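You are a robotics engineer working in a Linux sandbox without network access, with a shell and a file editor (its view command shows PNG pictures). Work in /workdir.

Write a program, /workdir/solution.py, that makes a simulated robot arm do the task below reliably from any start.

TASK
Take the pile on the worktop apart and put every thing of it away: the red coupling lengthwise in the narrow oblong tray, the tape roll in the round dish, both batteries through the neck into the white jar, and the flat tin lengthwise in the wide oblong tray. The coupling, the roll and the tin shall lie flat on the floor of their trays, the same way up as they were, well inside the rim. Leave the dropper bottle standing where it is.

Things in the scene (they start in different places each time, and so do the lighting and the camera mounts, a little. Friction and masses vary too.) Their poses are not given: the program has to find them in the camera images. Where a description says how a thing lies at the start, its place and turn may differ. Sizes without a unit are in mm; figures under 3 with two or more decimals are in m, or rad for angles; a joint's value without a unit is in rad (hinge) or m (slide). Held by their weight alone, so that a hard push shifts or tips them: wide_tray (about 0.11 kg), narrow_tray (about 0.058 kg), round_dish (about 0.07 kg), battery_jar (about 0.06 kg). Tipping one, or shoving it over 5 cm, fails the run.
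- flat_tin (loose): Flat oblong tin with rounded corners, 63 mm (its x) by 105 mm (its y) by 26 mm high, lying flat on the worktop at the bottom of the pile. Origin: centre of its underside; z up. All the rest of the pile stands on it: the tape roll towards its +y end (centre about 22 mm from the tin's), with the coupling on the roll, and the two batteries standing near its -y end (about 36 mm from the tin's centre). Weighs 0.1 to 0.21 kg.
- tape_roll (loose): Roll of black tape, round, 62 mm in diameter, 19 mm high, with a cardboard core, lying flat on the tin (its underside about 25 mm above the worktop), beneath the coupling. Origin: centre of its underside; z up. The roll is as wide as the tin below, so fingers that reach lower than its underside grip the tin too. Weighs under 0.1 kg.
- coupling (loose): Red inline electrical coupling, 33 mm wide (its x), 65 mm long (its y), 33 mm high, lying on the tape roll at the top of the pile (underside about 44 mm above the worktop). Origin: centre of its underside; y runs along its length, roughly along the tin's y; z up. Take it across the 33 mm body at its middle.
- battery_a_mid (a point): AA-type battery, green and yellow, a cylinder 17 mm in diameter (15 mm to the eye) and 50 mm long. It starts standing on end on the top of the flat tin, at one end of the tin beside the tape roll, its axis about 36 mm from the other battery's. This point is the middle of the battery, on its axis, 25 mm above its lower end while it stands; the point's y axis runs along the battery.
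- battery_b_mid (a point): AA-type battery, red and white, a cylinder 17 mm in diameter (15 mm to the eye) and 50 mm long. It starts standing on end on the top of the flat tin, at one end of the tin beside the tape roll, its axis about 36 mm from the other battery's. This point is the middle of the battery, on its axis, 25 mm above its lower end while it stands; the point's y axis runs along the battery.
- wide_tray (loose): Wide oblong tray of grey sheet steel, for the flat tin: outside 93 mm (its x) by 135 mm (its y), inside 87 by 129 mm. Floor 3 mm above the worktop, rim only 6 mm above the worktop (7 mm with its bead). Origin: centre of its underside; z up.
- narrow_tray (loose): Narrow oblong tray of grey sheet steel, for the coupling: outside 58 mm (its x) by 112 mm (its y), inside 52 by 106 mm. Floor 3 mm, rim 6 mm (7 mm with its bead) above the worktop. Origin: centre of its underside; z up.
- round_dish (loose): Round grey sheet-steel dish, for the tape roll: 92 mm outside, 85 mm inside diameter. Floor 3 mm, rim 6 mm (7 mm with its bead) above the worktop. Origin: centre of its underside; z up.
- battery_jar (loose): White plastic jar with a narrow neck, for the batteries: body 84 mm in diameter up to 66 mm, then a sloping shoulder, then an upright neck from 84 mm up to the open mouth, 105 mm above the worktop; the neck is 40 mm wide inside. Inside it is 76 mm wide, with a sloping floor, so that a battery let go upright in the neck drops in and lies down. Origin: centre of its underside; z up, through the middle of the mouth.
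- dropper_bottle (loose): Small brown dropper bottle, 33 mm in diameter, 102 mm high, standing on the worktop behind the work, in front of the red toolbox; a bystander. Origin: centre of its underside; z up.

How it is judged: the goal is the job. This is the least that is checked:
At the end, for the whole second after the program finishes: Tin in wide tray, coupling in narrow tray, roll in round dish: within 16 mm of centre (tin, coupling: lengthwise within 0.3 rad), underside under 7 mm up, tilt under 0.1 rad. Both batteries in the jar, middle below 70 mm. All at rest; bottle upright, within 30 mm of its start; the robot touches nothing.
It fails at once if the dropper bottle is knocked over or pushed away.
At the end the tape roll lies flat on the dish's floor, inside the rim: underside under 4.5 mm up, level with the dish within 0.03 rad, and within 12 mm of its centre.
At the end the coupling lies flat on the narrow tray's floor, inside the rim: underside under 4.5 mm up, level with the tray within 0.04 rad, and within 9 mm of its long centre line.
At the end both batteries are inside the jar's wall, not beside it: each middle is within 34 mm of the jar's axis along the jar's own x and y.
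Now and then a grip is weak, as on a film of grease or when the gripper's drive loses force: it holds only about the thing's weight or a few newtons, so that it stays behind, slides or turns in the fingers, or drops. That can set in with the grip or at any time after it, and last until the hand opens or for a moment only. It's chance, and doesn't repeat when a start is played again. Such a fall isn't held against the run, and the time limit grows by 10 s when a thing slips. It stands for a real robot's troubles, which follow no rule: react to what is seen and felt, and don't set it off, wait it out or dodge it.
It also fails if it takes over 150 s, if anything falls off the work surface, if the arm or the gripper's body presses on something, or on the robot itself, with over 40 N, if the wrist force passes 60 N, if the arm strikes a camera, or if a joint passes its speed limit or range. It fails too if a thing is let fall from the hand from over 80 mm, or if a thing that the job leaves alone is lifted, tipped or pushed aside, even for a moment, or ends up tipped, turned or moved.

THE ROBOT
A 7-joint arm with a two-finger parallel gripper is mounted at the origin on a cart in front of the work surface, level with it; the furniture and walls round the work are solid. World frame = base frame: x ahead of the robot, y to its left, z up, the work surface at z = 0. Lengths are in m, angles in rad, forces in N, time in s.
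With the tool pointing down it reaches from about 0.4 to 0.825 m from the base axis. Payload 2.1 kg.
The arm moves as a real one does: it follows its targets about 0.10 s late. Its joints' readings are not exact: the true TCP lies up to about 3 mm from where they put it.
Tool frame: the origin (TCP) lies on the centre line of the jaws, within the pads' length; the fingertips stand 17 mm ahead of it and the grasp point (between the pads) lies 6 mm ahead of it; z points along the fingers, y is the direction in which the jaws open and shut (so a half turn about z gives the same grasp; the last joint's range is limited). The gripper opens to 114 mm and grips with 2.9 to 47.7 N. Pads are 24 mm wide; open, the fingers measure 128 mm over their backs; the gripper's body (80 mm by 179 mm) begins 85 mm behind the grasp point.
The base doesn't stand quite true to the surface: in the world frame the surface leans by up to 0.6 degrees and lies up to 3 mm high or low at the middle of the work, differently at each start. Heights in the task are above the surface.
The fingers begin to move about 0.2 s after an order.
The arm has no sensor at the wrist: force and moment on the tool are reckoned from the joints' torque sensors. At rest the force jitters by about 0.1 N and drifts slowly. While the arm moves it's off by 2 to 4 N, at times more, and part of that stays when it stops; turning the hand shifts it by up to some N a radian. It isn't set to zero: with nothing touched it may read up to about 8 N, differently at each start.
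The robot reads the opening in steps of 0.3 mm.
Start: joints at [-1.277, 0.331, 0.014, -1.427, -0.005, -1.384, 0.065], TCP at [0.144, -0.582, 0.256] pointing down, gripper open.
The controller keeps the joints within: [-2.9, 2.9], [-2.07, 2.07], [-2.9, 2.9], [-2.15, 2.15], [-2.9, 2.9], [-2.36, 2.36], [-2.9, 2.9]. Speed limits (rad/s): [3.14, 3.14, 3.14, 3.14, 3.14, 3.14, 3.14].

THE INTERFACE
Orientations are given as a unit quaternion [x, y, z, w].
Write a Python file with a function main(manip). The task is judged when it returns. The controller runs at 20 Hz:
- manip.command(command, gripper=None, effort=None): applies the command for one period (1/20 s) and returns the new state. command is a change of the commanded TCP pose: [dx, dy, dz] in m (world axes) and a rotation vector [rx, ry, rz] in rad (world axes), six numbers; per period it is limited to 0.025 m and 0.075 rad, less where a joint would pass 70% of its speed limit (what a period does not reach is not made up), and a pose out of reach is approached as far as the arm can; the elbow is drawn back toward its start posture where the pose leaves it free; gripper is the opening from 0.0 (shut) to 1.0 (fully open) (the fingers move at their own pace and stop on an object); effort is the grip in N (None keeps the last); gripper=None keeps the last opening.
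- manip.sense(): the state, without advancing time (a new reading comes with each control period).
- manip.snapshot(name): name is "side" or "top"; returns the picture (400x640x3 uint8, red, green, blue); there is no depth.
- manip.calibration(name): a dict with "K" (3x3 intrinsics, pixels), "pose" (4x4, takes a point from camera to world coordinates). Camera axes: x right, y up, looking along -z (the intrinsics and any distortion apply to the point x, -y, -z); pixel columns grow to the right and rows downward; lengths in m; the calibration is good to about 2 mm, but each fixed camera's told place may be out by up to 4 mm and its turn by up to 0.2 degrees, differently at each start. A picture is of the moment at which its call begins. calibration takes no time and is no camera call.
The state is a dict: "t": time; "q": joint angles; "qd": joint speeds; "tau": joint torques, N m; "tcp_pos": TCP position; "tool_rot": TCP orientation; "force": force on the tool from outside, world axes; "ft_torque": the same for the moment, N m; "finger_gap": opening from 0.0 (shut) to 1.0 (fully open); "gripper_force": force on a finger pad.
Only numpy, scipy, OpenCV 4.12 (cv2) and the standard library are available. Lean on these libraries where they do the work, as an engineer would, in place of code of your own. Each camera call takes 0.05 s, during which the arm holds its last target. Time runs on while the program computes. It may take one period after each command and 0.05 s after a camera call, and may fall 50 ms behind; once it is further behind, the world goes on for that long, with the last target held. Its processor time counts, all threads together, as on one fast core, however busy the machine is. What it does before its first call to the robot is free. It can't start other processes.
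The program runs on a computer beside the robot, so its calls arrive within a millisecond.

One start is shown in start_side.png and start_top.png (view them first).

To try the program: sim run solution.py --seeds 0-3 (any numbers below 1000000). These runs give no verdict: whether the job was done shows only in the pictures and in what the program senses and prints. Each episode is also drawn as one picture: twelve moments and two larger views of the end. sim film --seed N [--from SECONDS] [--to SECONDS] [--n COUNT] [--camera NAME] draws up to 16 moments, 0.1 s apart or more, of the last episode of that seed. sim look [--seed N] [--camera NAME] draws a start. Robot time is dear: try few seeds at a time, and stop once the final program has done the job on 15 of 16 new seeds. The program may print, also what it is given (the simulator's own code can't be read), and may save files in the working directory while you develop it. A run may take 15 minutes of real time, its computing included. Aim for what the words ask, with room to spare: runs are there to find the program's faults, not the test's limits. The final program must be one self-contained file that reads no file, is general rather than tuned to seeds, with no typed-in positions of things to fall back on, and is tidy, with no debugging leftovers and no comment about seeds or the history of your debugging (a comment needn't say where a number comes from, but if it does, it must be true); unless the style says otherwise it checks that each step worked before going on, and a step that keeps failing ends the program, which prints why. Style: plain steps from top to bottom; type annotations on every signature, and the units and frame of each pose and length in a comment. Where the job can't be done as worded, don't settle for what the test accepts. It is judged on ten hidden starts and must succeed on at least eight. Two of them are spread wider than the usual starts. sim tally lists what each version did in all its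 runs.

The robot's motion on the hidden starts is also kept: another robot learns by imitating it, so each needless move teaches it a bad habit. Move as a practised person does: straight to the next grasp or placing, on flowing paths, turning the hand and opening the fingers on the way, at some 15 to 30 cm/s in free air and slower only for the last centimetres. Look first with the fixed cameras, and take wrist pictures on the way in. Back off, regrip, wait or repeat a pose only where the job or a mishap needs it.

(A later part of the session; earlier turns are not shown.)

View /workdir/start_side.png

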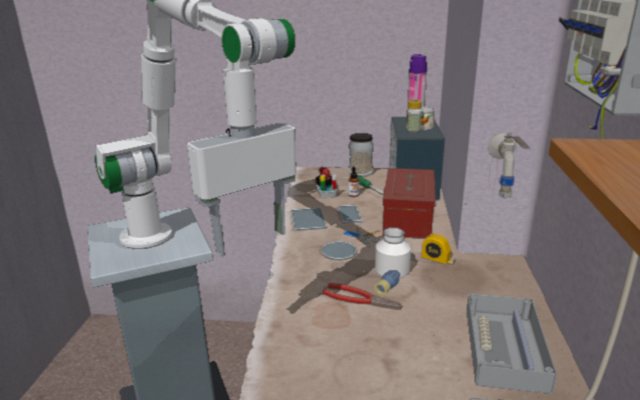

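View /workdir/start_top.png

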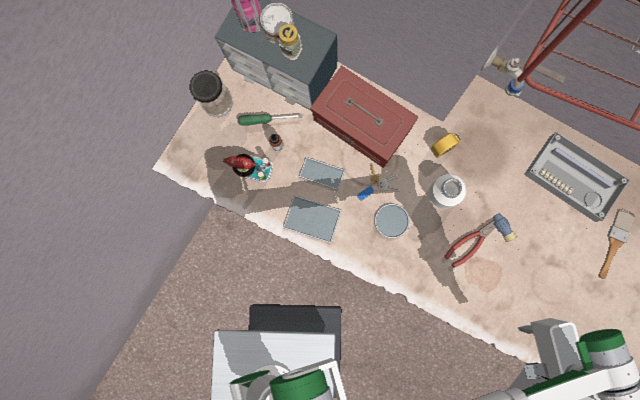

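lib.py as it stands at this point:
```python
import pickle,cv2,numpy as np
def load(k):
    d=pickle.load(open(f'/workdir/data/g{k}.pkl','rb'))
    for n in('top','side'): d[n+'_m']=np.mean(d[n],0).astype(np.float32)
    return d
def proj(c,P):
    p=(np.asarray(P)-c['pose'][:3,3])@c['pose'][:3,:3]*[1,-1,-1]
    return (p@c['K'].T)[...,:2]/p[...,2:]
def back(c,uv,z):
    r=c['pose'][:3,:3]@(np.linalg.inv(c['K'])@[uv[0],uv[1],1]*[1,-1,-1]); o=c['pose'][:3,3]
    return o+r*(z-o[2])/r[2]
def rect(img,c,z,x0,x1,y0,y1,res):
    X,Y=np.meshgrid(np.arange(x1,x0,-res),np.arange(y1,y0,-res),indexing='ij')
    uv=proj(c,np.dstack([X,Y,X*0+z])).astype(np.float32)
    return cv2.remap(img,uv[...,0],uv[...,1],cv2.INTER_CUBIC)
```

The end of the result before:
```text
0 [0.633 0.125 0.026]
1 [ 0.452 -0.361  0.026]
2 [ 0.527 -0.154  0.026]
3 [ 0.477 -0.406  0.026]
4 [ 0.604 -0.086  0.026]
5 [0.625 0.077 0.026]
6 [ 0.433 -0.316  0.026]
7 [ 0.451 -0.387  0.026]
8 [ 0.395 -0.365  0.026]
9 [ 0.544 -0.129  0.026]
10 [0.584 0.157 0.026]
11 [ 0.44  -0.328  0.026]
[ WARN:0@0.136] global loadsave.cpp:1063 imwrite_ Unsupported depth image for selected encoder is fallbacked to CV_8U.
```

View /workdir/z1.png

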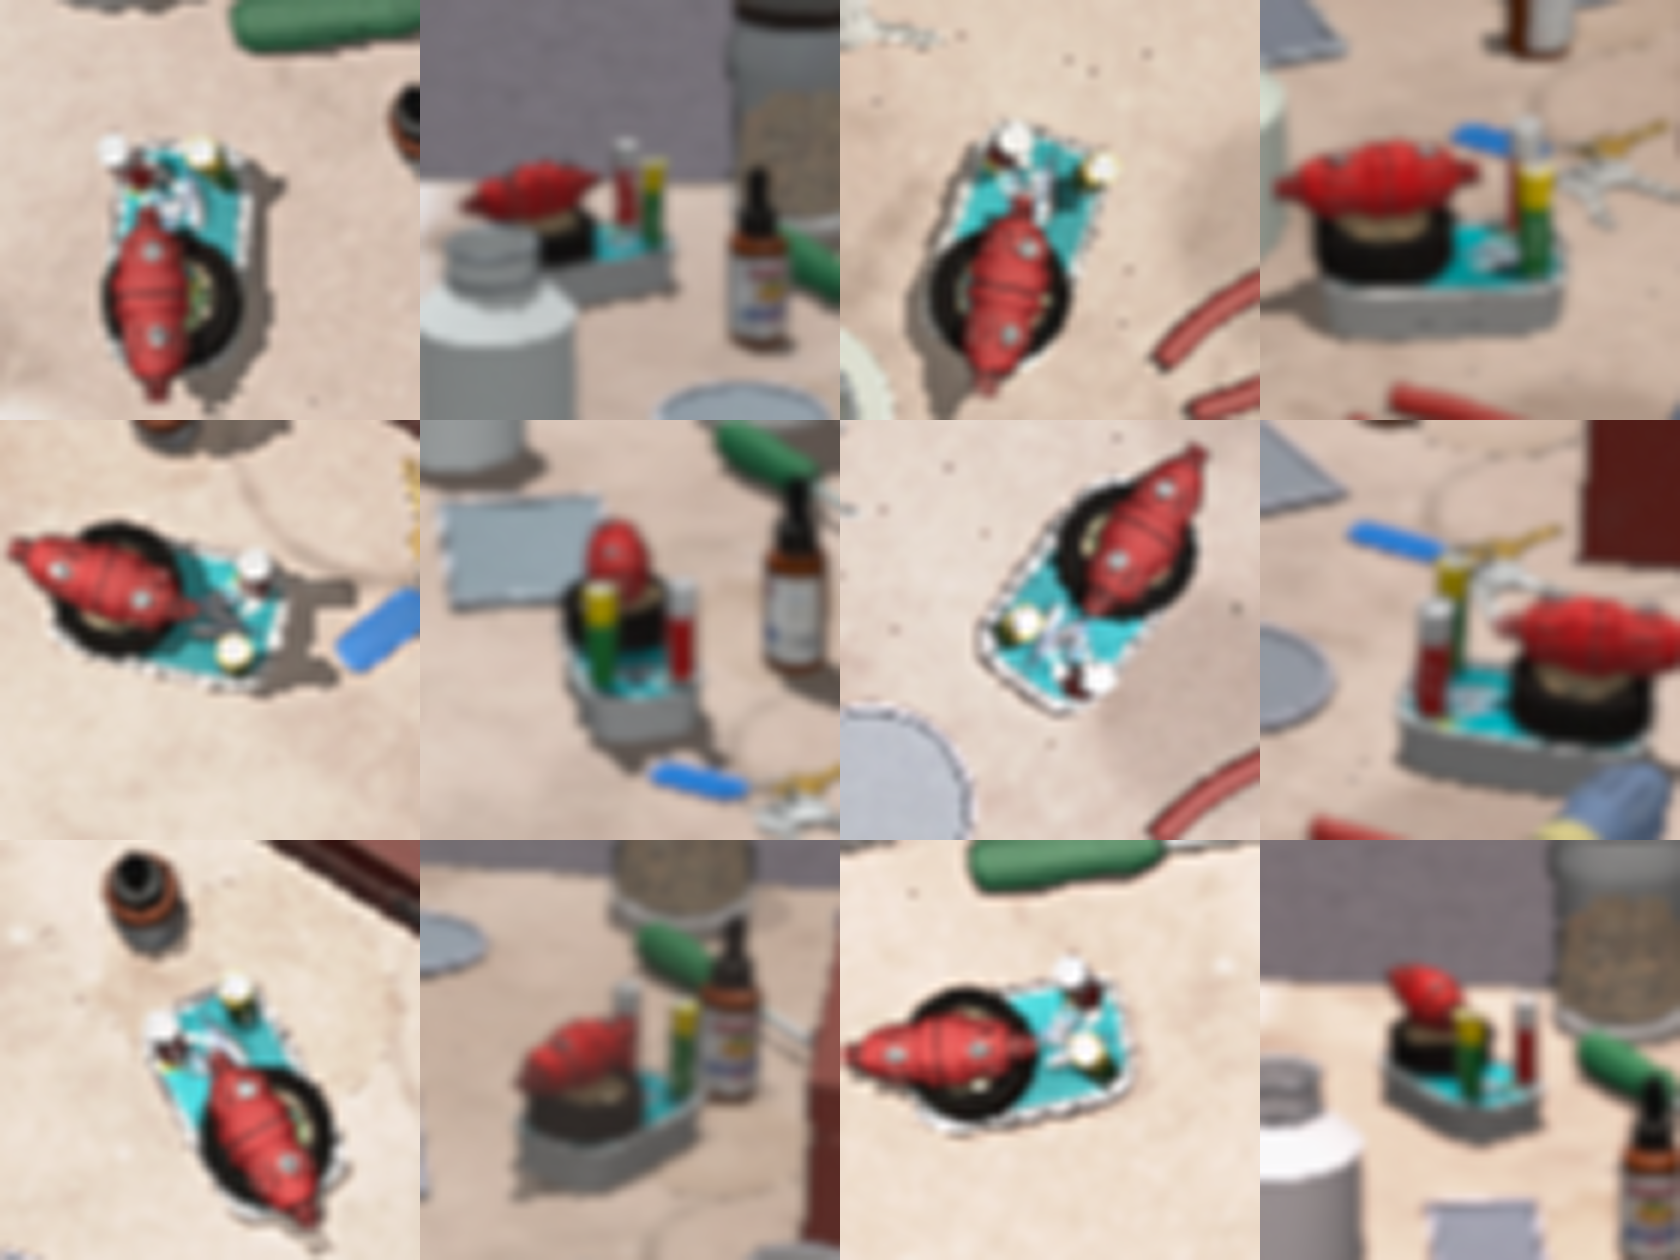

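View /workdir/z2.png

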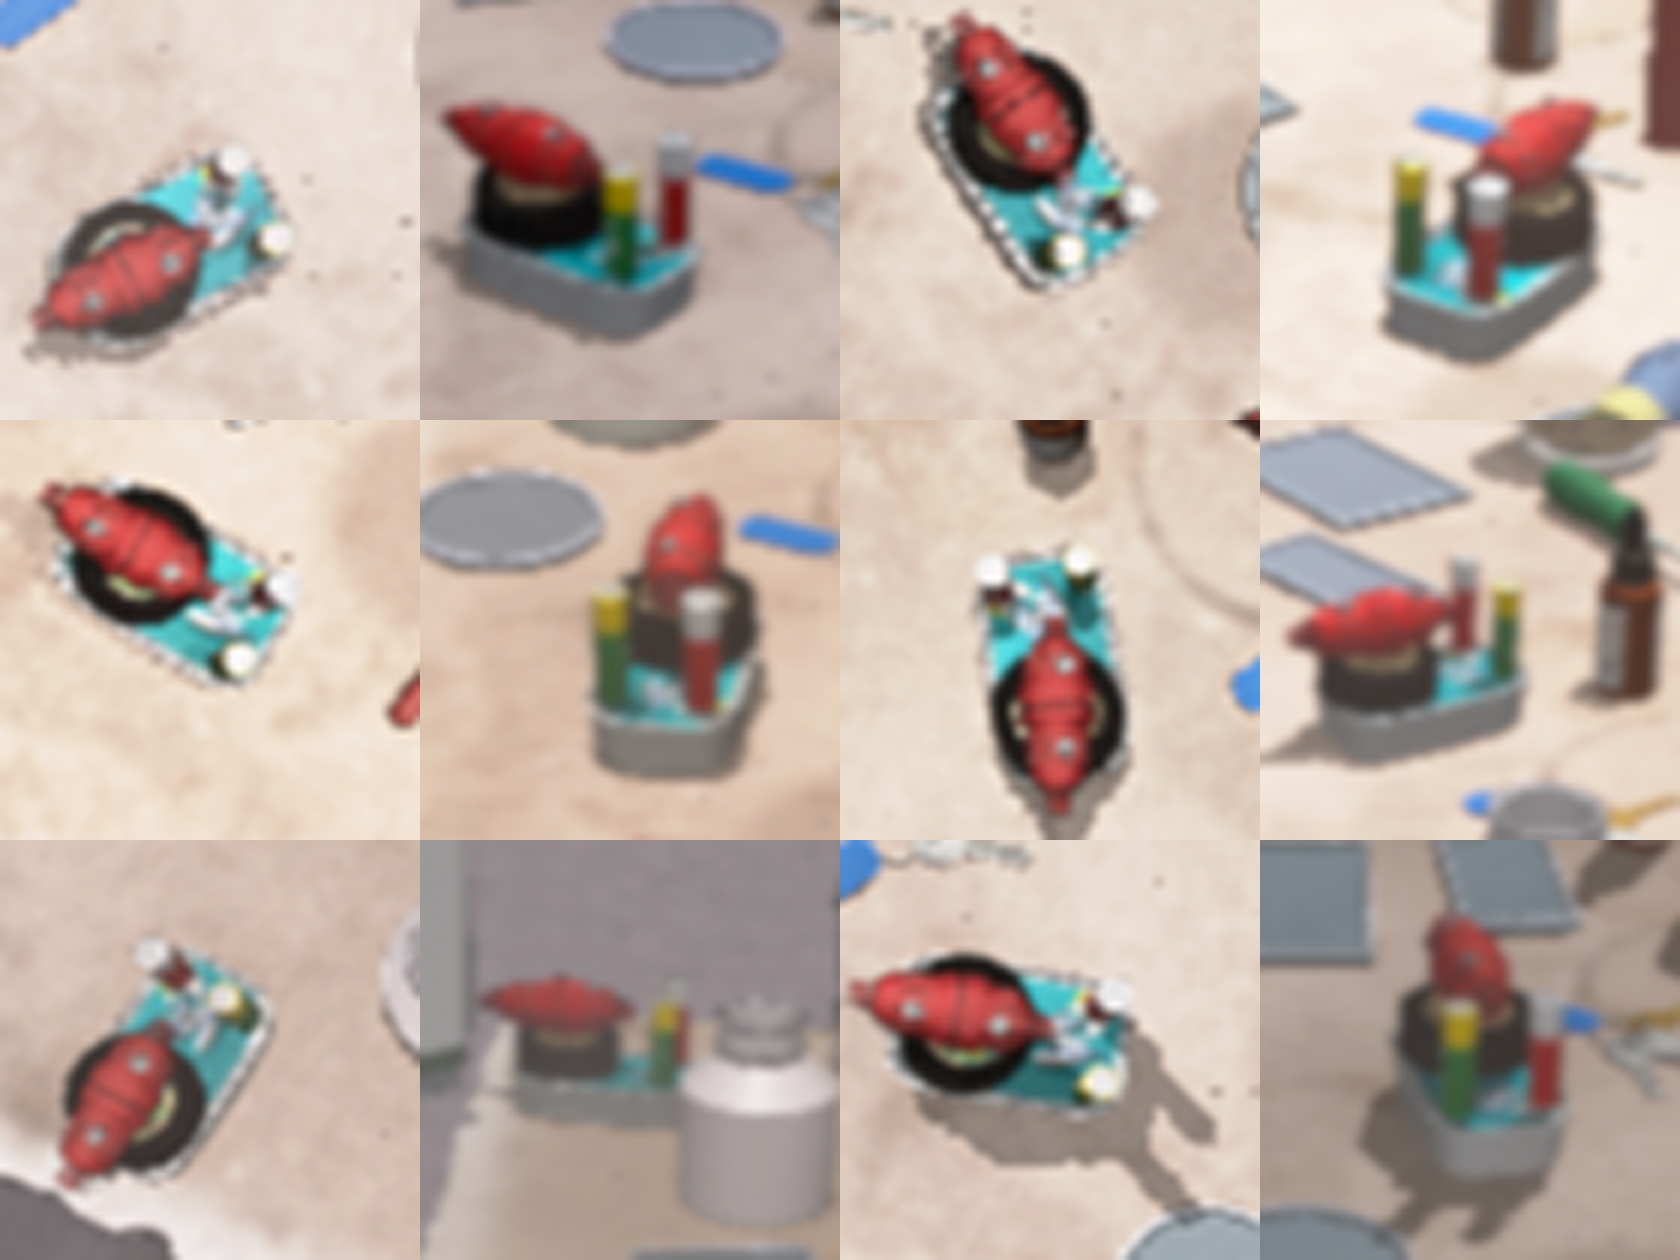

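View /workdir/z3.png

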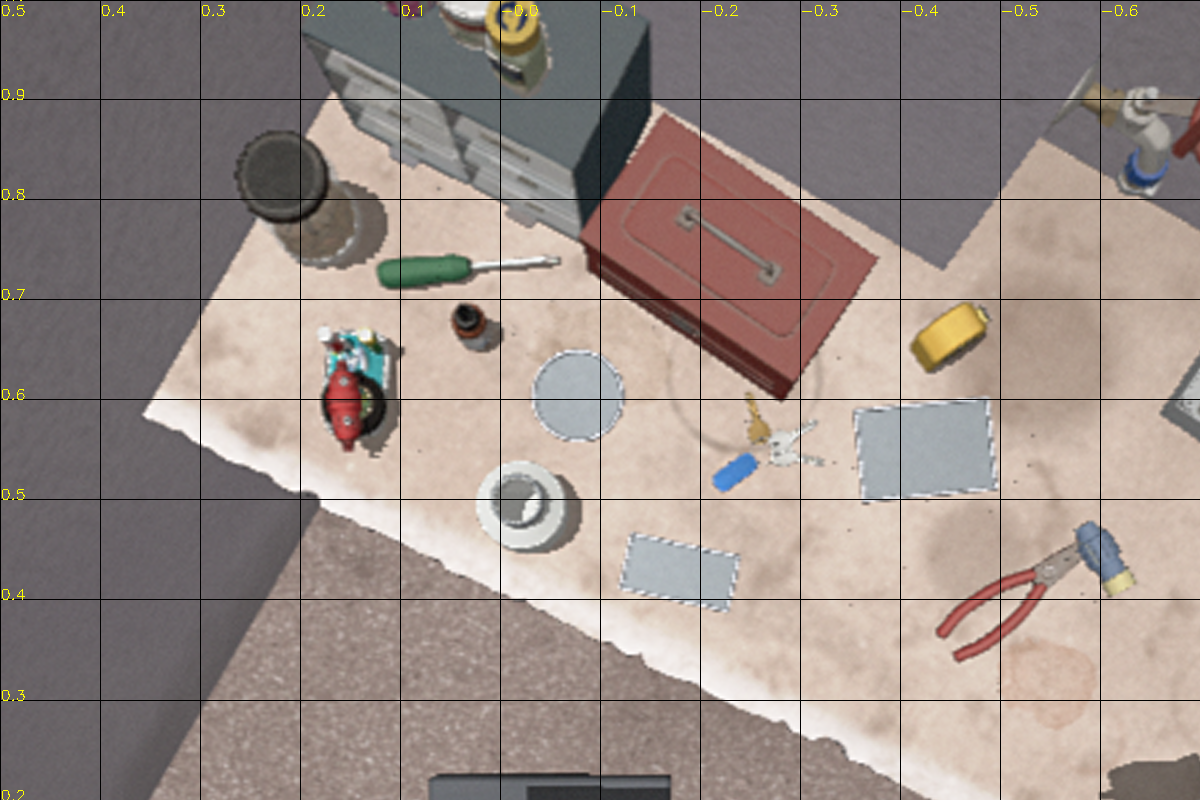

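```bash
cd /workdir; cat > probe.py <<'E'
import numpy as np, pickle
from scipy.spatial.transform import Rotation as R
def main(manip):
    L=[];P=[]
    s=manip.sense(); p=s['tcp_pos'].copy(); r=R.from_quat(s['tool_rot'])
    def step(dp,dr,g=None,e=None):
        nonlocal p,r
        s=manip.command(np.r_[dp,dr],g,e); p=p+dp; r=R.from_rotvec(dr)*r; L.append(dict(s,cp=p,cr=r.as_quat(),g=g)); return s
    def go(q,yaw,T,tilt=0,g=None):
        r1=R.from_euler('z',yaw)*R.from_euler('y',tilt)*R.from_euler('x',np.pi); dr=(r1*r.inv()).as_rotvec(); dp=np.array(q)-p
        n=int(T*20); u=np.linspace(0,1,n+1); u=np.diff(u**3*(10-15*u+6*u*u))
        for a in u: step(dp*a,dr*a,g)
        for _ in range(10): step(np.zeros(3),np.zeros(3))
        P.append(dict(s=manip.sense(),top=manip.snapshot('top'),side=manip.snapshot('side')))
    go([.42,-.38,.2],-1.3,2)
    go([.5,-.3,.14],0,2,g=.5)
    go([.55,-.12,.14],1.2,2,g=.2)
    go([.6,.12,.14],0.3,2,g=0)
    go([.5,-.15,.16],0,2,tilt=.75,g=1)
    go([.5,-.15,.16],0,2.5,tilt=-.75,g=.3)
    go([.45,-.3,.14],-1.57,2.5,g=.6)
    pickle.dump(dict(L=L,P=P,c={n:manip.calibration(n) for n in('top','side')}),open('/workdir/data/probe.pkl','wb'))
E
sim run probe.py --seeds 2; cat > m3.py <<'E'
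from lib import *
from scipy.spatial.transform import Rotation as R
np.set_printoptions(precision=4,suppress=True,linewidth=200)
d=pickle.load(open('data/probe.pkl','rb'))
cv2.imwrite('z1.png',np.vstack([np.hstack([d['P'][i+j]['top'] for j in range(3)]) for i in (0,3)]+[np.hstack([d['P'][i+j]['side'] for j in range(3)]) for i in (0,3)])[...,::-1])
for l in d['L'][:110:2]+d['L'][110::10]: print('%.2f'%l['t'],(l['tcp_pos']-l['cp'])*1000,(R.from_quat(l['tool_rot'])*R.from_quat(l['cr']).inv()).as_rotvec(),l['force'].round(1),'%.3f'%l['finger_gap'],l['g'],'%.1f'%l['gripper_force'])
for p in d['P']: print(p['s']['q'],p['s']['tcp_pos'])
E
python3 m3.py
```

View /workdir/z1.png

```text
seed 2: ran (20.5 s)
  peaks (forces smoothed over 0.04 s; joint_speed as a share of its limit): {'wrist_N': 0.82, 'joint_speed': 0.69}
seed 2 drawn, picture: /workdir/pics/film_13_2.png
1 run
0.05 [-0.2451 -0.0786  0.0287] [-0.      0.0001 -0.0003] [-0.3 -0.  -3.1] 1.000 None 0.0
0.15 [-1.0859 -0.7813  0.2188] [-0.      0.0001 -0.0002] [-0.6 -0.6 -3.3] 1.000 None 0.0
0.25 [-4.4954 -3.2938  1.1476] [-0.0008  0.0013 -0.0021] [ 0.5 -1.6 -3.8] 1.000 None 0.0
0.35 [-10.7074  -6.9827   3.2721] [-0.0048  0.003  -0.0073] [-0.7 -2.  -3.8] 1.000 None 0.0
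0.45 [-14.7778  -9.0536   4.3365] [-0.0053  0.0035 -0.0087] [-1.8 -0.7 -2.1] 1.000 None 0.0
0.55 [-17.7062 -10.9887   5.1728] [-0.0055  0.0036 -0.0078] [-2.2 -1.9 -2.2] 1.000 None 0.0
0.65 [-20.3949 -12.9565   5.9552] [-0.0055  0.0035 -0.0069] [-1.8 -0.8 -3.1] 1.000 None 0.0
0.75 [-22.769  -14.8956   6.642 ] [-0.0056  0.0033 -0.0063] [-0.4 -2.3 -3.6] 1.000 None 0.0
0.85 [-24.6658 -16.4394   7.1616] [-0.0056  0.0031 -0.0061] [-2.6 -0.5 -2.3] 1.000 None 0.0
0.95 [-25.8054 -17.3887   7.5023] [-0.0055  0.0029 -0.0064] [-1.7 -0.3 -1. ] 1.000 None 0.0
1.05 [-26.0991 -17.6644   7.6574] [-0.0055  0.0027 -0.0071] [-0.5 -1.9 -2.3] 1.000 None 0.0
1.15 [-25.2486 -17.053    7.6142] [-0.0054  0.0026 -0.0073] [-1.5 -1.8 -2.5] 1.000 None 0.0
1.25 [-22.453  -14.947    7.3618] [-0.0049  0.0018 -0.0038] [ 0.5 -0.4 -2.8] 1.000 None 0.0
1.35 [-20.7553 -13.3312   7.5521] [-0.0059  0.0018 -0.004 ] [-1.2 -1.3 -2.8] 1.000 None 0.0
1.45 [-17.942  -11.1208   8.5837] [-0.008  -0.0001 -0.0034] [-0.7 -2.2 -2.8] 1.000 None 0.0
1.55 [-14.7256  -8.5214   8.3444] [-0.0084 -0.0007 -0.0028] [-1.1 -2.4 -3.1] 1.000 None 0.0
1.65 [-11.5981  -5.5545   7.3871] [-0.0079 -0.0002 -0.0019] [-1.4 -2.  -2.3] 1.000 None 0.0
1.75 [-9.342  -2.9217  5.2985] [-0.0064  0.0023 -0.0014] [-1.4 -2.9 -4.1] 1.000 None 0.0
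1.85 [-7.3124 -0.526   3.1446] [-0.0044  0.005  -0.0008] [-1.  -1.8 -4.4] 1.000 None 0.0
1.95 [-4.8245  0.7103  2.4375] [-0.0044  0.0051  0.    ] [-0.7 -0.1 -3. ] 1.000 None 0.0
2.05 [-4.4582  0.0343  2.4592] [-0.0056  0.0054 -0.0016] [-0.2 -1.2 -2.8] 1.000 None 0.0
2.15 [-4.6295 -0.6248  2.5785] [-0.0058  0.005  -0.0037] [-0.9 -0.9 -3. ] 1.000 None 0.0
2.25 [-4.65   -0.9186  2.6665] [-0.0059  0.0047 -0.0041] [-1.5 -0.5 -2.5] 1.000 None 0.0
2.35 [-4.5554 -0.9699  2.7148] [-0.0058  0.0045 -0.0039] [-1.3 -0.3 -2.3] 1.000 None 0.0
2.45 [-4.4408 -0.9374  2.7479] [-0.0058  0.0043 -0.0036] [-1.1 -0.5 -2.5] 1.000 None 0.0
2.65 [-4.2792 -0.8367  2.7914] [-0.0058  0.0042 -0.0034] [-0.9 -0.5 -3. ] 1.000 0.5 0.0
2.75 [-4.5047 -1.085   2.9886] [-0.0059  0.0041 -0.007 ] [-0.4 -0.3 -2.5] 1.000 0.5 0.0
2.85 [-5.1058 -1.7256  3.4643] [-0.006   0.004  -0.0163] [-1.6 -0.7 -3.2] 0.975 0.5 0.0
2.95 [-5.6054 -2.8748  4.5006] [-0.0067  0.0031 -0.0297] [-1.2 -0.8 -4.3] 0.872 0.5 0.0
3.05 [-6.2625 -4.9554  6.2455] [-0.0081  0.0009 -0.0471] [-1.9 -2.5 -2.8] 0.753 0.5 0.0
3.15 [-7.5363 -7.3799  7.7768] [-0.0091 -0.0011 -0.0663] [ 0.4 -1.3 -1.6] 0.635 0.5 0.0
3.25 [-9.3021 -9.3829  8.5511] [-0.0097 -0.0014 -0.0839] [-0.4 -2.2 -1.9] 0.529 0.5 0.0
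3.35 [-9.8295 -9.9462  9.1511] [-0.0094 -0.0023 -0.0973] [ 1.1 -1.6 -2.2] 0.504 0.5 0.0
3.45 [-10.3604 -10.5632   9.6179] [-0.0095 -0.0031 -0.1077] [-1.   0.4 -2.6] 0.501 0.5 0.0
3.55 [-10.6572 -10.9409   9.9014] [-0.0095 -0.0039 -0.1144] [-0.7 -0.1 -1.7] 0.501 0.5 0.0
3.65 [-10.6621 -11.0063   9.9894] [-0.0094 -0.0048 -0.1169] [-1.3 -0.3 -3.1] 0.501 0.5 0.0
3.75 [-10.1787 -10.4864   9.8756] [-0.0091 -0.0056 -0.1142] [-2.8  0.3 -0.8] 0.499 0.5 0.0
3.85 [-9.0248 -9.0837  9.5662] [-0.0087 -0.0064 -0.1038] [ 0.1  0.3 -0.6] 0.499 0.5 0.0
3.95 [-8.332  -8.4549  9.0906] [-0.0085 -0.0071 -0.0889] [-1.3  0.2 -2.2] 0.499 0.5 0.0
4.05 [-7.4972 -7.6115  8.4524] [-0.0081 -0.0078 -0.0762] [ 0.8 -0.6 -2.1] 0.499 0.5 0.0
4.15 [-6.5126 -6.6219  7.7216] [-0.0077 -0.0082 -0.0609] [-2.2 -0.6 -3.3] 0.499 0.5 0.0
4.25 [-5.4682 -5.572   6.9417] [-0.0075 -0.0085 -0.0445] [ 0.1  1.3 -2.2] 0.499 0.5 0.0
4.35 [-4.4335 -4.5357  6.1873] [-0.0074 -0.0087 -0.0281] [ 0.3  1.3 -2. ] 0.499 0.5 0.0
4.45 [-2.9304 -2.5652  5.3401] [-0.0069 -0.0089 -0.0133] [ 0.1  3.2 -1.3] 0.499 0.5 0.0
4.55 [-2.9659 -1.5483  4.2483] [-0.0068 -0.0071 -0.0037] [-0.9  1.9 -0.2] 0.499 0.5 0.0
4.65 [-3.407  -1.1218  3.5176] [-0.0063 -0.0059 -0.0007] [-0.   1.4 -0.7] 0.499 None 0.0
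4.75 [-4.0987 -0.89    2.9407] [-0.0058 -0.0047 -0.0011] [ 0.6  1.8 -1.2] 0.499 None 0.0
4.85 [-4.7374 -0.5974  2.3845] [-0.0051 -0.0035 -0.0017] [ 1.5  1.6 -1.4] 0.499 None 0.0
4.95 [-5.3217 -0.2634  1.8429] [-0.0045 -0.0023 -0.002 ] [ 1.3  1.2 -1.4] 0.499 None 0.0
5.05 [-5.7656  0.0085  1.4823] [-0.004  -0.0013 -0.0023] [ 1.2  2.  -2.1] 0.499 None 0.0
5.25 [-4.7836 -0.4729  2.2742] [-0.0049 -0.0034 -0.0028] [-0.1  1.6 -2. ] 0.499 0.2 0.0
5.35 [-4.7451 -1.2108  2.5051] [-0.0052 -0.0038 -0.0064] [-0.8  1.8 -1.7] 0.499 0.2 0.0
5.45 [-4.9942 -2.7432  2.6163] [-0.0054 -0.0042 -0.0152] [-1.3  2.  -2.4] 0.474 0.2 0.0
5.55 [-5.1091 -5.1685  2.6025] [-0.0053 -0.0047 -0.0284] [-1.9  0.7 -2.2] 0.370 0.2 0.0
5.65 [-4.941  -8.9354  2.5261] [-0.0055 -0.006  -0.0456] [-0.8  0.9 -2.5] 0.254 0.2 0.0
5.75 [ -6.915  -12.8819   2.2647] [-0.0052 -0.0051 -0.0666] [-2.  -0.1 -3.3] 0.207 0.2 0.0
6.25 [ -7.4841 -18.0418   2.3152] [-0.0009 -0.0073 -0.1149] [-1.2  0.3 -3.4] 0.199 0.2 0.0
6.75 [-4.9245 -9.9476  2.3865] [ 0.0029 -0.0078 -0.0626] [-1.6  1.4 -2.5] 0.199 0.2 0.0
7.25 [-4.9294 -0.5352  2.112 ] [ 0.0023 -0.0054 -0.0029] [-5.1  1.4 -2.2] 0.199 None 0.0
7.85 [-4.4028 -0.8042  2.9951] [ 0.0021 -0.0066 -0.0028] [-4.6  2.5 -3.9] 0.199 0 0.0
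8.35 [ -8.4364 -16.7968   2.8449] [-0.0004 -0.0045  0.0287] [-3.6  0.8 -2.4] 0.005 0 0.0
8.85 [ -8.3196 -20.5472   2.8137] [-0.0009 -0.0067  0.0701] [-3.2  1.8 -1.5] 0.005 0 0.0
9.35 [ -5.8668 -10.5416   2.7279] [-0.002  -0.0089  0.0355] [-1.2  2.  -1.1] 0.005 0 0.0
9.85 [-4.0454 -0.4746  2.7759] [-0.0037 -0.0068 -0.0044] [-1.8  1.4 -2.8] 0.005 None 0.0
10.45 [-4.1627 -0.7937  2.8072] [-0.0039 -0.0061 -0.0034] [-1.4  0.9 -4.1] 0.005 1 0.0
10.95 [ 0.1458 13.0582  1.9397] [ 0.0009 -0.0396  0.0131] [ 0.4  3.1 -4.3] 0.368 1 0.0
11.45 [ 4.7812 22.912   0.9595] [ 0.0049 -0.0689  0.0252] [-1.   2.9 -3.5] 0.960 1 0.0
11.95 [ 0.977  10.4755  1.1033] [-0.0005 -0.0429  0.0123] [ 0.9  2.8 -3.2] 1.000 1 0.0
12.45 [-4.382  -1.5749  2.9728] [-0.0067 -0.0055  0.0003] [ 0.6  2.3 -4.2] 1.000 None 0.0
13.05 [-3.4866 -0.7391  2.324 ] [-0.0061 -0.0045  0.002 ] [-0.6  1.5 -4. ] 1.000 0.3 0.0
13.55 [-3.8822 -0.2347  2.3217] [-0.0058  0.0356  0.002 ] [-1.5  1.9 -3.6] 0.635 0.3 0.0
14.05 [-3.7383  0.5011  3.1594] [-0.0055  0.0869  0.0012] [-0.4  2.4 -4.2] 0.300 0.3 0.0
14.55 [-6.3404  1.3807  3.4743] [-0.0023  0.0952  0.0027] [-1.6  2.3 -2.3] 0.300 0.3 0.0
15.05 [-8.2828 -2.808   3.4103] [ 0.0027  0.058  -0.005 ] [-1.9  4.  -1.9] 0.300 0.3 0.0
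15.55 [-5.4163  0.857   3.124 ] [0.0009 0.0157 0.005 ] [-2.1  3.3 -0.1] 0.300 None 0.0
16.15 [-4.1602  0.0928  2.5399] [-0.001   0.0143 -0.0035] [-3.3  3.6 -0.6] 0.300 0.6 0.0
16.65 [-5.1814  4.6222  0.4452] [-0.0138  0.0028  0.0355] [-0.3  2.3 -2.4] 0.594 0.6 0.0
17.15 [-2.221  12.1896  1.2899] [-0.028  -0.0186  0.0938] [-1.8  2.6 -3.3] 0.600 0.6 0.0
17.65 [-0.1061 11.9267  2.9414] [-0.0217 -0.0321  0.0896] [ 0.7  2.2 -2. ] 0.600 0.6 0.0
18.15 [-2.7005  4.6726  1.6072] [-0.0015 -0.0159  0.0274] [ 0.7 -0.  -2.6] 0.600 0.6 0.0
18.65 [-3.8401 -0.0438  0.9114] [ 0.0129  0.0033 -0.0076] [-0.3 -0.9 -3.9] 0.600 None 0.0
[-0.7551  0.2713  0.1025 -1.6251 -0.0365 -1.2466  0.6589] [ 0.4156 -0.3809  0.2028]
[-0.6177  0.3372  0.1741 -1.6816 -0.0669 -1.125  -0.4221] [ 0.4944 -0.3001  0.1416]
[-0.3281  0.2918  0.214  -1.7399 -0.0652 -1.1106 -1.2913] [ 0.5454 -0.1208  0.1433]
[ 0.2108  0.4052  0.0667 -1.583  -0.0347 -1.1496 -0.01  ] [0.5959 0.1191 0.1428]
[-0.1435  0.7206 -0.0174 -1.2496 -0.1103 -1.9071 -0.158 ] [ 0.4966 -0.1502  0.1624]
[ 0.6935  0.1306 -1.0833 -2.1484  1.0387 -0.3981 -1.215 ] [ 0.4957 -0.1499  0.1626]
[ 0.1072  0.6003 -0.9115 -1.6063  0.5091 -1.1984  0.6567] [ 0.447  -0.2998  0.143 ]
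```

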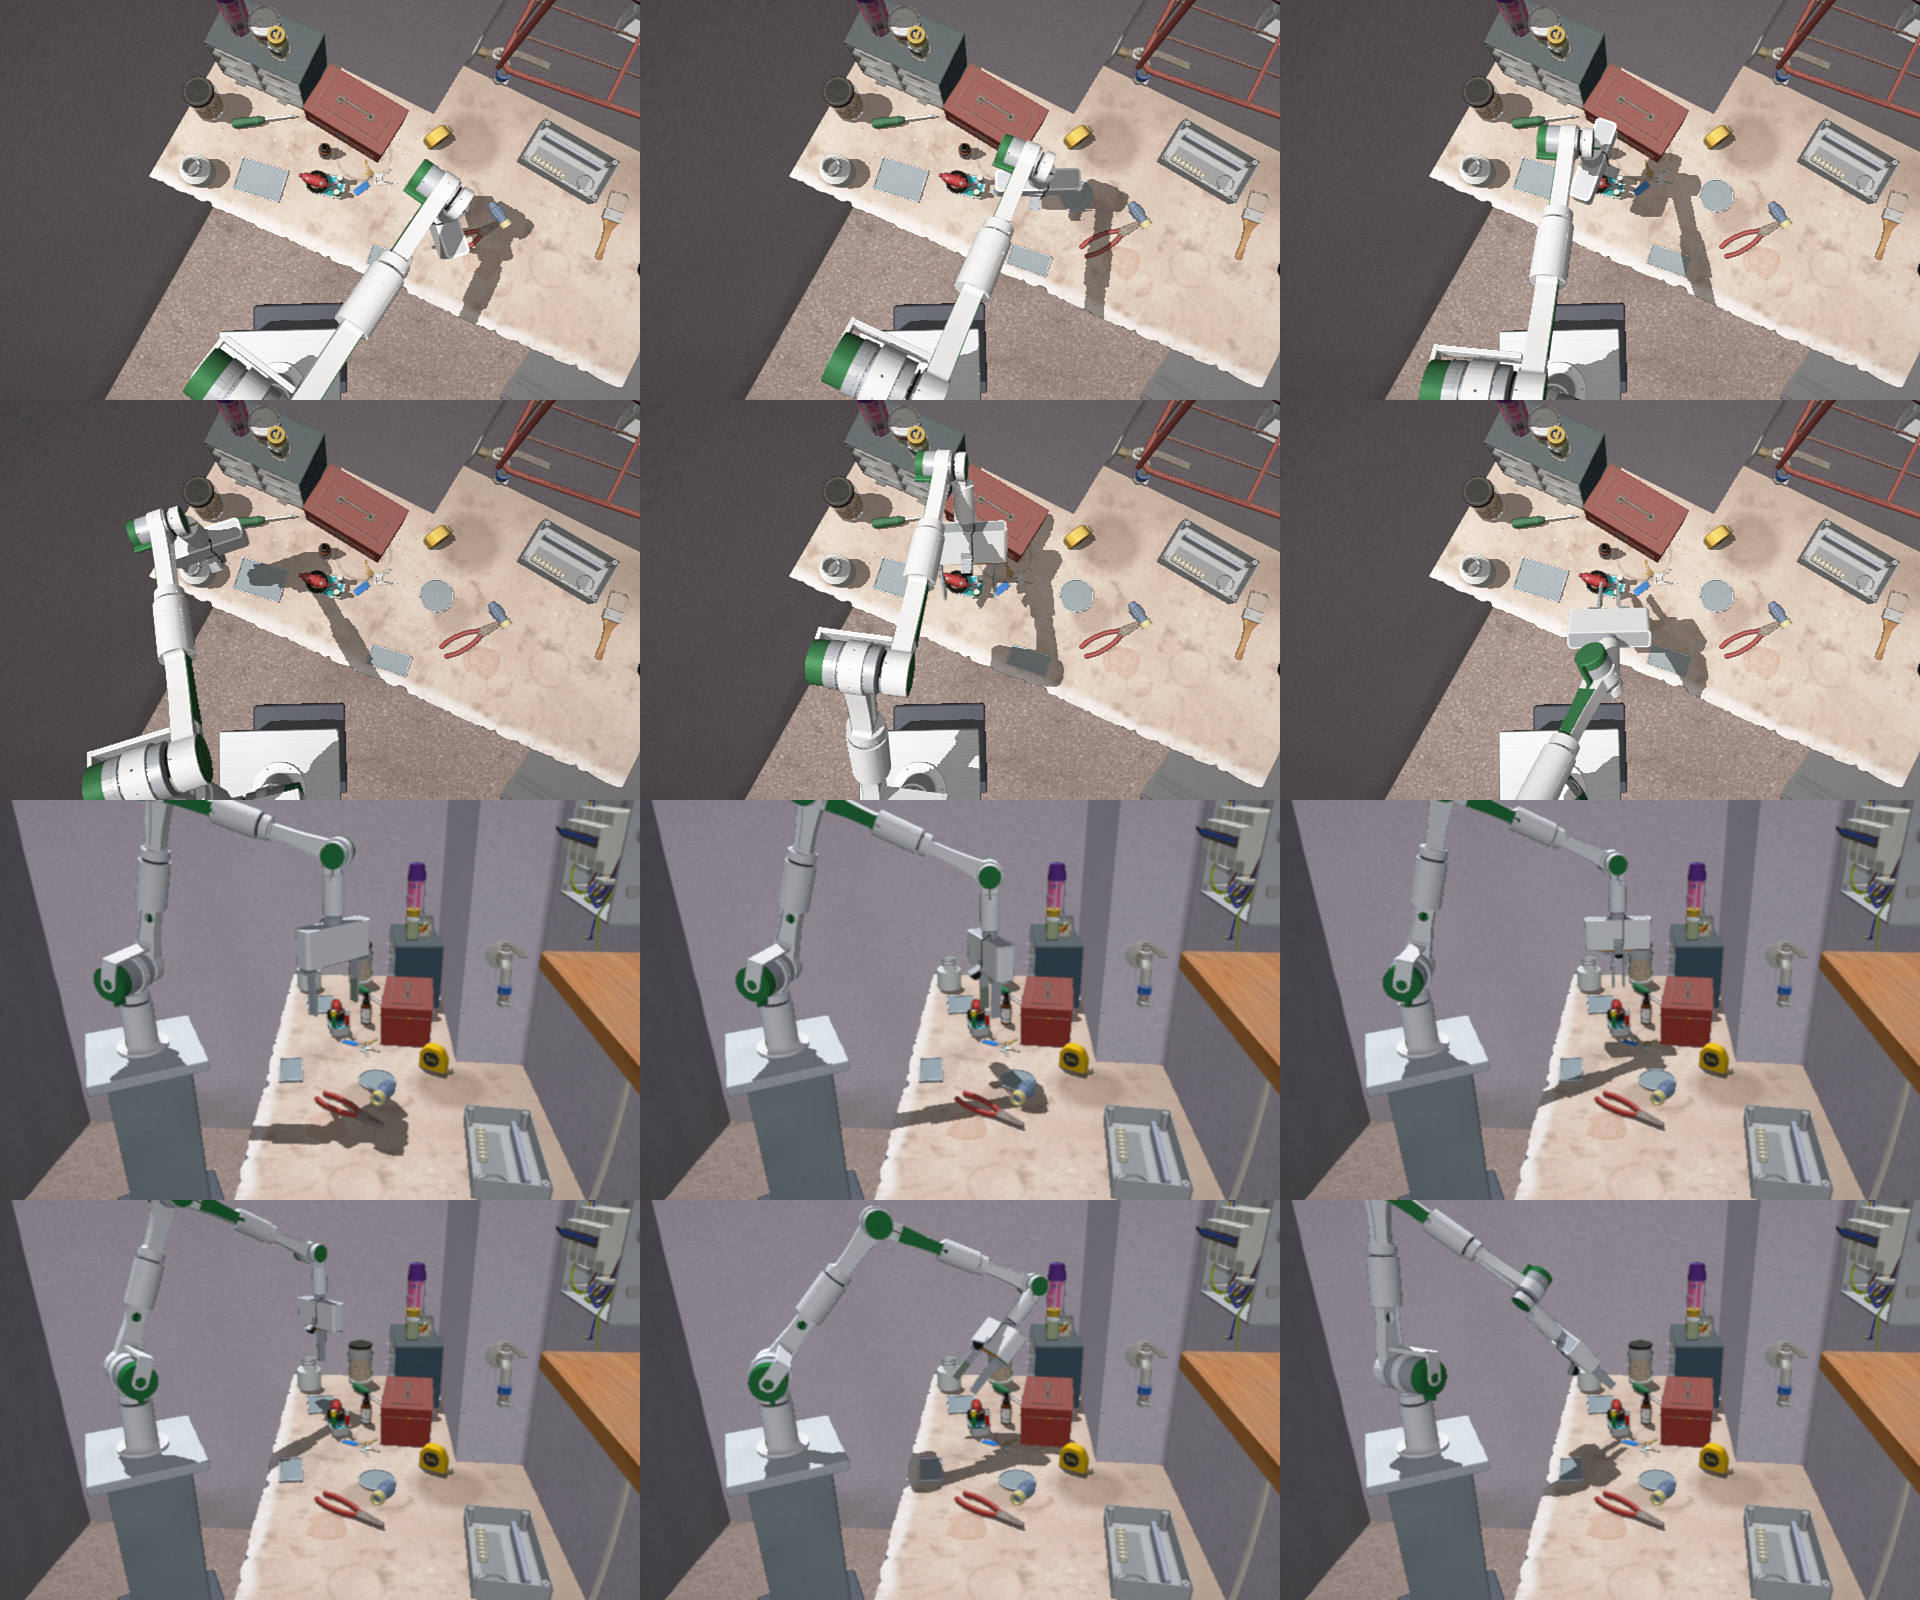

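```bash
cd /workdir; cat > m4.py <<'E'
from lib import *
from scipy.spatial.transform import Rotation as R
from scipy.optimize import least_squares
np.set_printoptions(precision=4,suppress=True,linewidth=200)
d=pickle.load(open('data/probe.pkl','rb'))
for n,f in(('top','z1.png'),('side','z2.png')):
  T=[]
  for p in [d['P'][i] for i in (0,1,2,3,4,6)]:
    s=p['s'];r=R.from_quat(s['tool_rot']); c=d['c'][n]
    uv=np.round(proj(c,s['tcp_pos']+r.apply([0,0,-.13])))
    im=cv2.resize(cv2.getRectSubPix(p[n],(151,151),tuple(uv)),None,fx=4,fy=4,interpolation=cv2.INTER_CUBIC)[...,::-1].copy()
    pts=[[x,y,z] for x in(-.04,.04) for y in(-.0895,.0895) for z in (-.079,-.15)]+[[x,y*(s['finger_gap']*.057+.0035),.017] for x in(-.012,.012) for y in(-1,1)]
    for q in proj(c,s['tcp_pos']+r.apply(pts)): cv2.circle(im,tuple(((q-uv+75.5)*4-.5).round().astype(int)),2,(0,0,255),-1)
    T.append(im)
  cv2.imwrite(f,np.vstack([np.hstack(T[:3]),np.hstack(T[3:])]))
Q=np.array([l['q'] for l in d['L']]);P=np.array([l['tcp_pos'] for l in d['L']]);Rr=R.from_quat([l['tool_rot'] for l in d['L']])
import itertools
best=[]
for sg in itertools.product((1,-1),repeat=6):
    sg=(1,)+sg
    r=R.identity(len(Q))
    for i,a in enumerate('zyzyzyz'): r=r*R.from_euler(a,Q[:,i:i+1]*sg[i])
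    e=r.inv()*Rr; best.append(((e*e.mean().inv()).magnitude().mean(),sg,e.mean().as_rotvec()))
best.sort(key=lambda b:b[0]);print(best[:2]); sg=best[0][1]
r=R.identity(len(Q));A=[]
for i,a in enumerate('zyzyzyz'):
    r=r*R.from_euler(a,Q[:,i:i+1]*sg[i]);A.append(r.as_matrix())
B=np.stack([A[0][:,:,2],A[1][:,:,2],A[3][:,:,2],A[5][:,:,2]],-1).reshape(-1,4)
x=np.linalg.lstsq(B,P.ravel(),rcond=None)[0];print(x,np.abs(B@x-P.ravel()).max())
B=np.concatenate(A,2).reshape(-1,21)
x=np.linalg.lstsq(B,P.ravel(),rcond=1e-6)[0];print(x.reshape(7,3),np.abs(B@x-P.ravel()).max())
E
python3 m4.py
```

View /workdir/z1.png

View /workdir/z2.png

```text
[(np.float64(2.273345202910129e-16), (1, 1, 1, -1, 1, -1, 1), array([0.    , 0.    , 3.1416])), (np.float64(0.36705815325985275), (1, 1, 1, 1, -1, -1, -1), array([-3.0782,  0.0912,  0.2124]))]
[0.2121 0.3871 0.4711 0.2264] 0.051975588082074475
[[ 0.      0.0332  0.2136]
 [-0.      0.0332  0.2375]
 [ 0.     -0.0337  0.2375]
 [ 0.     -0.0337  0.2258]
 [-0.     -0.018   0.2258]
 [ 0.     -0.018   0.1616]
 [ 0.     -0.      0.1616]] 9.992007221626409e-16
```

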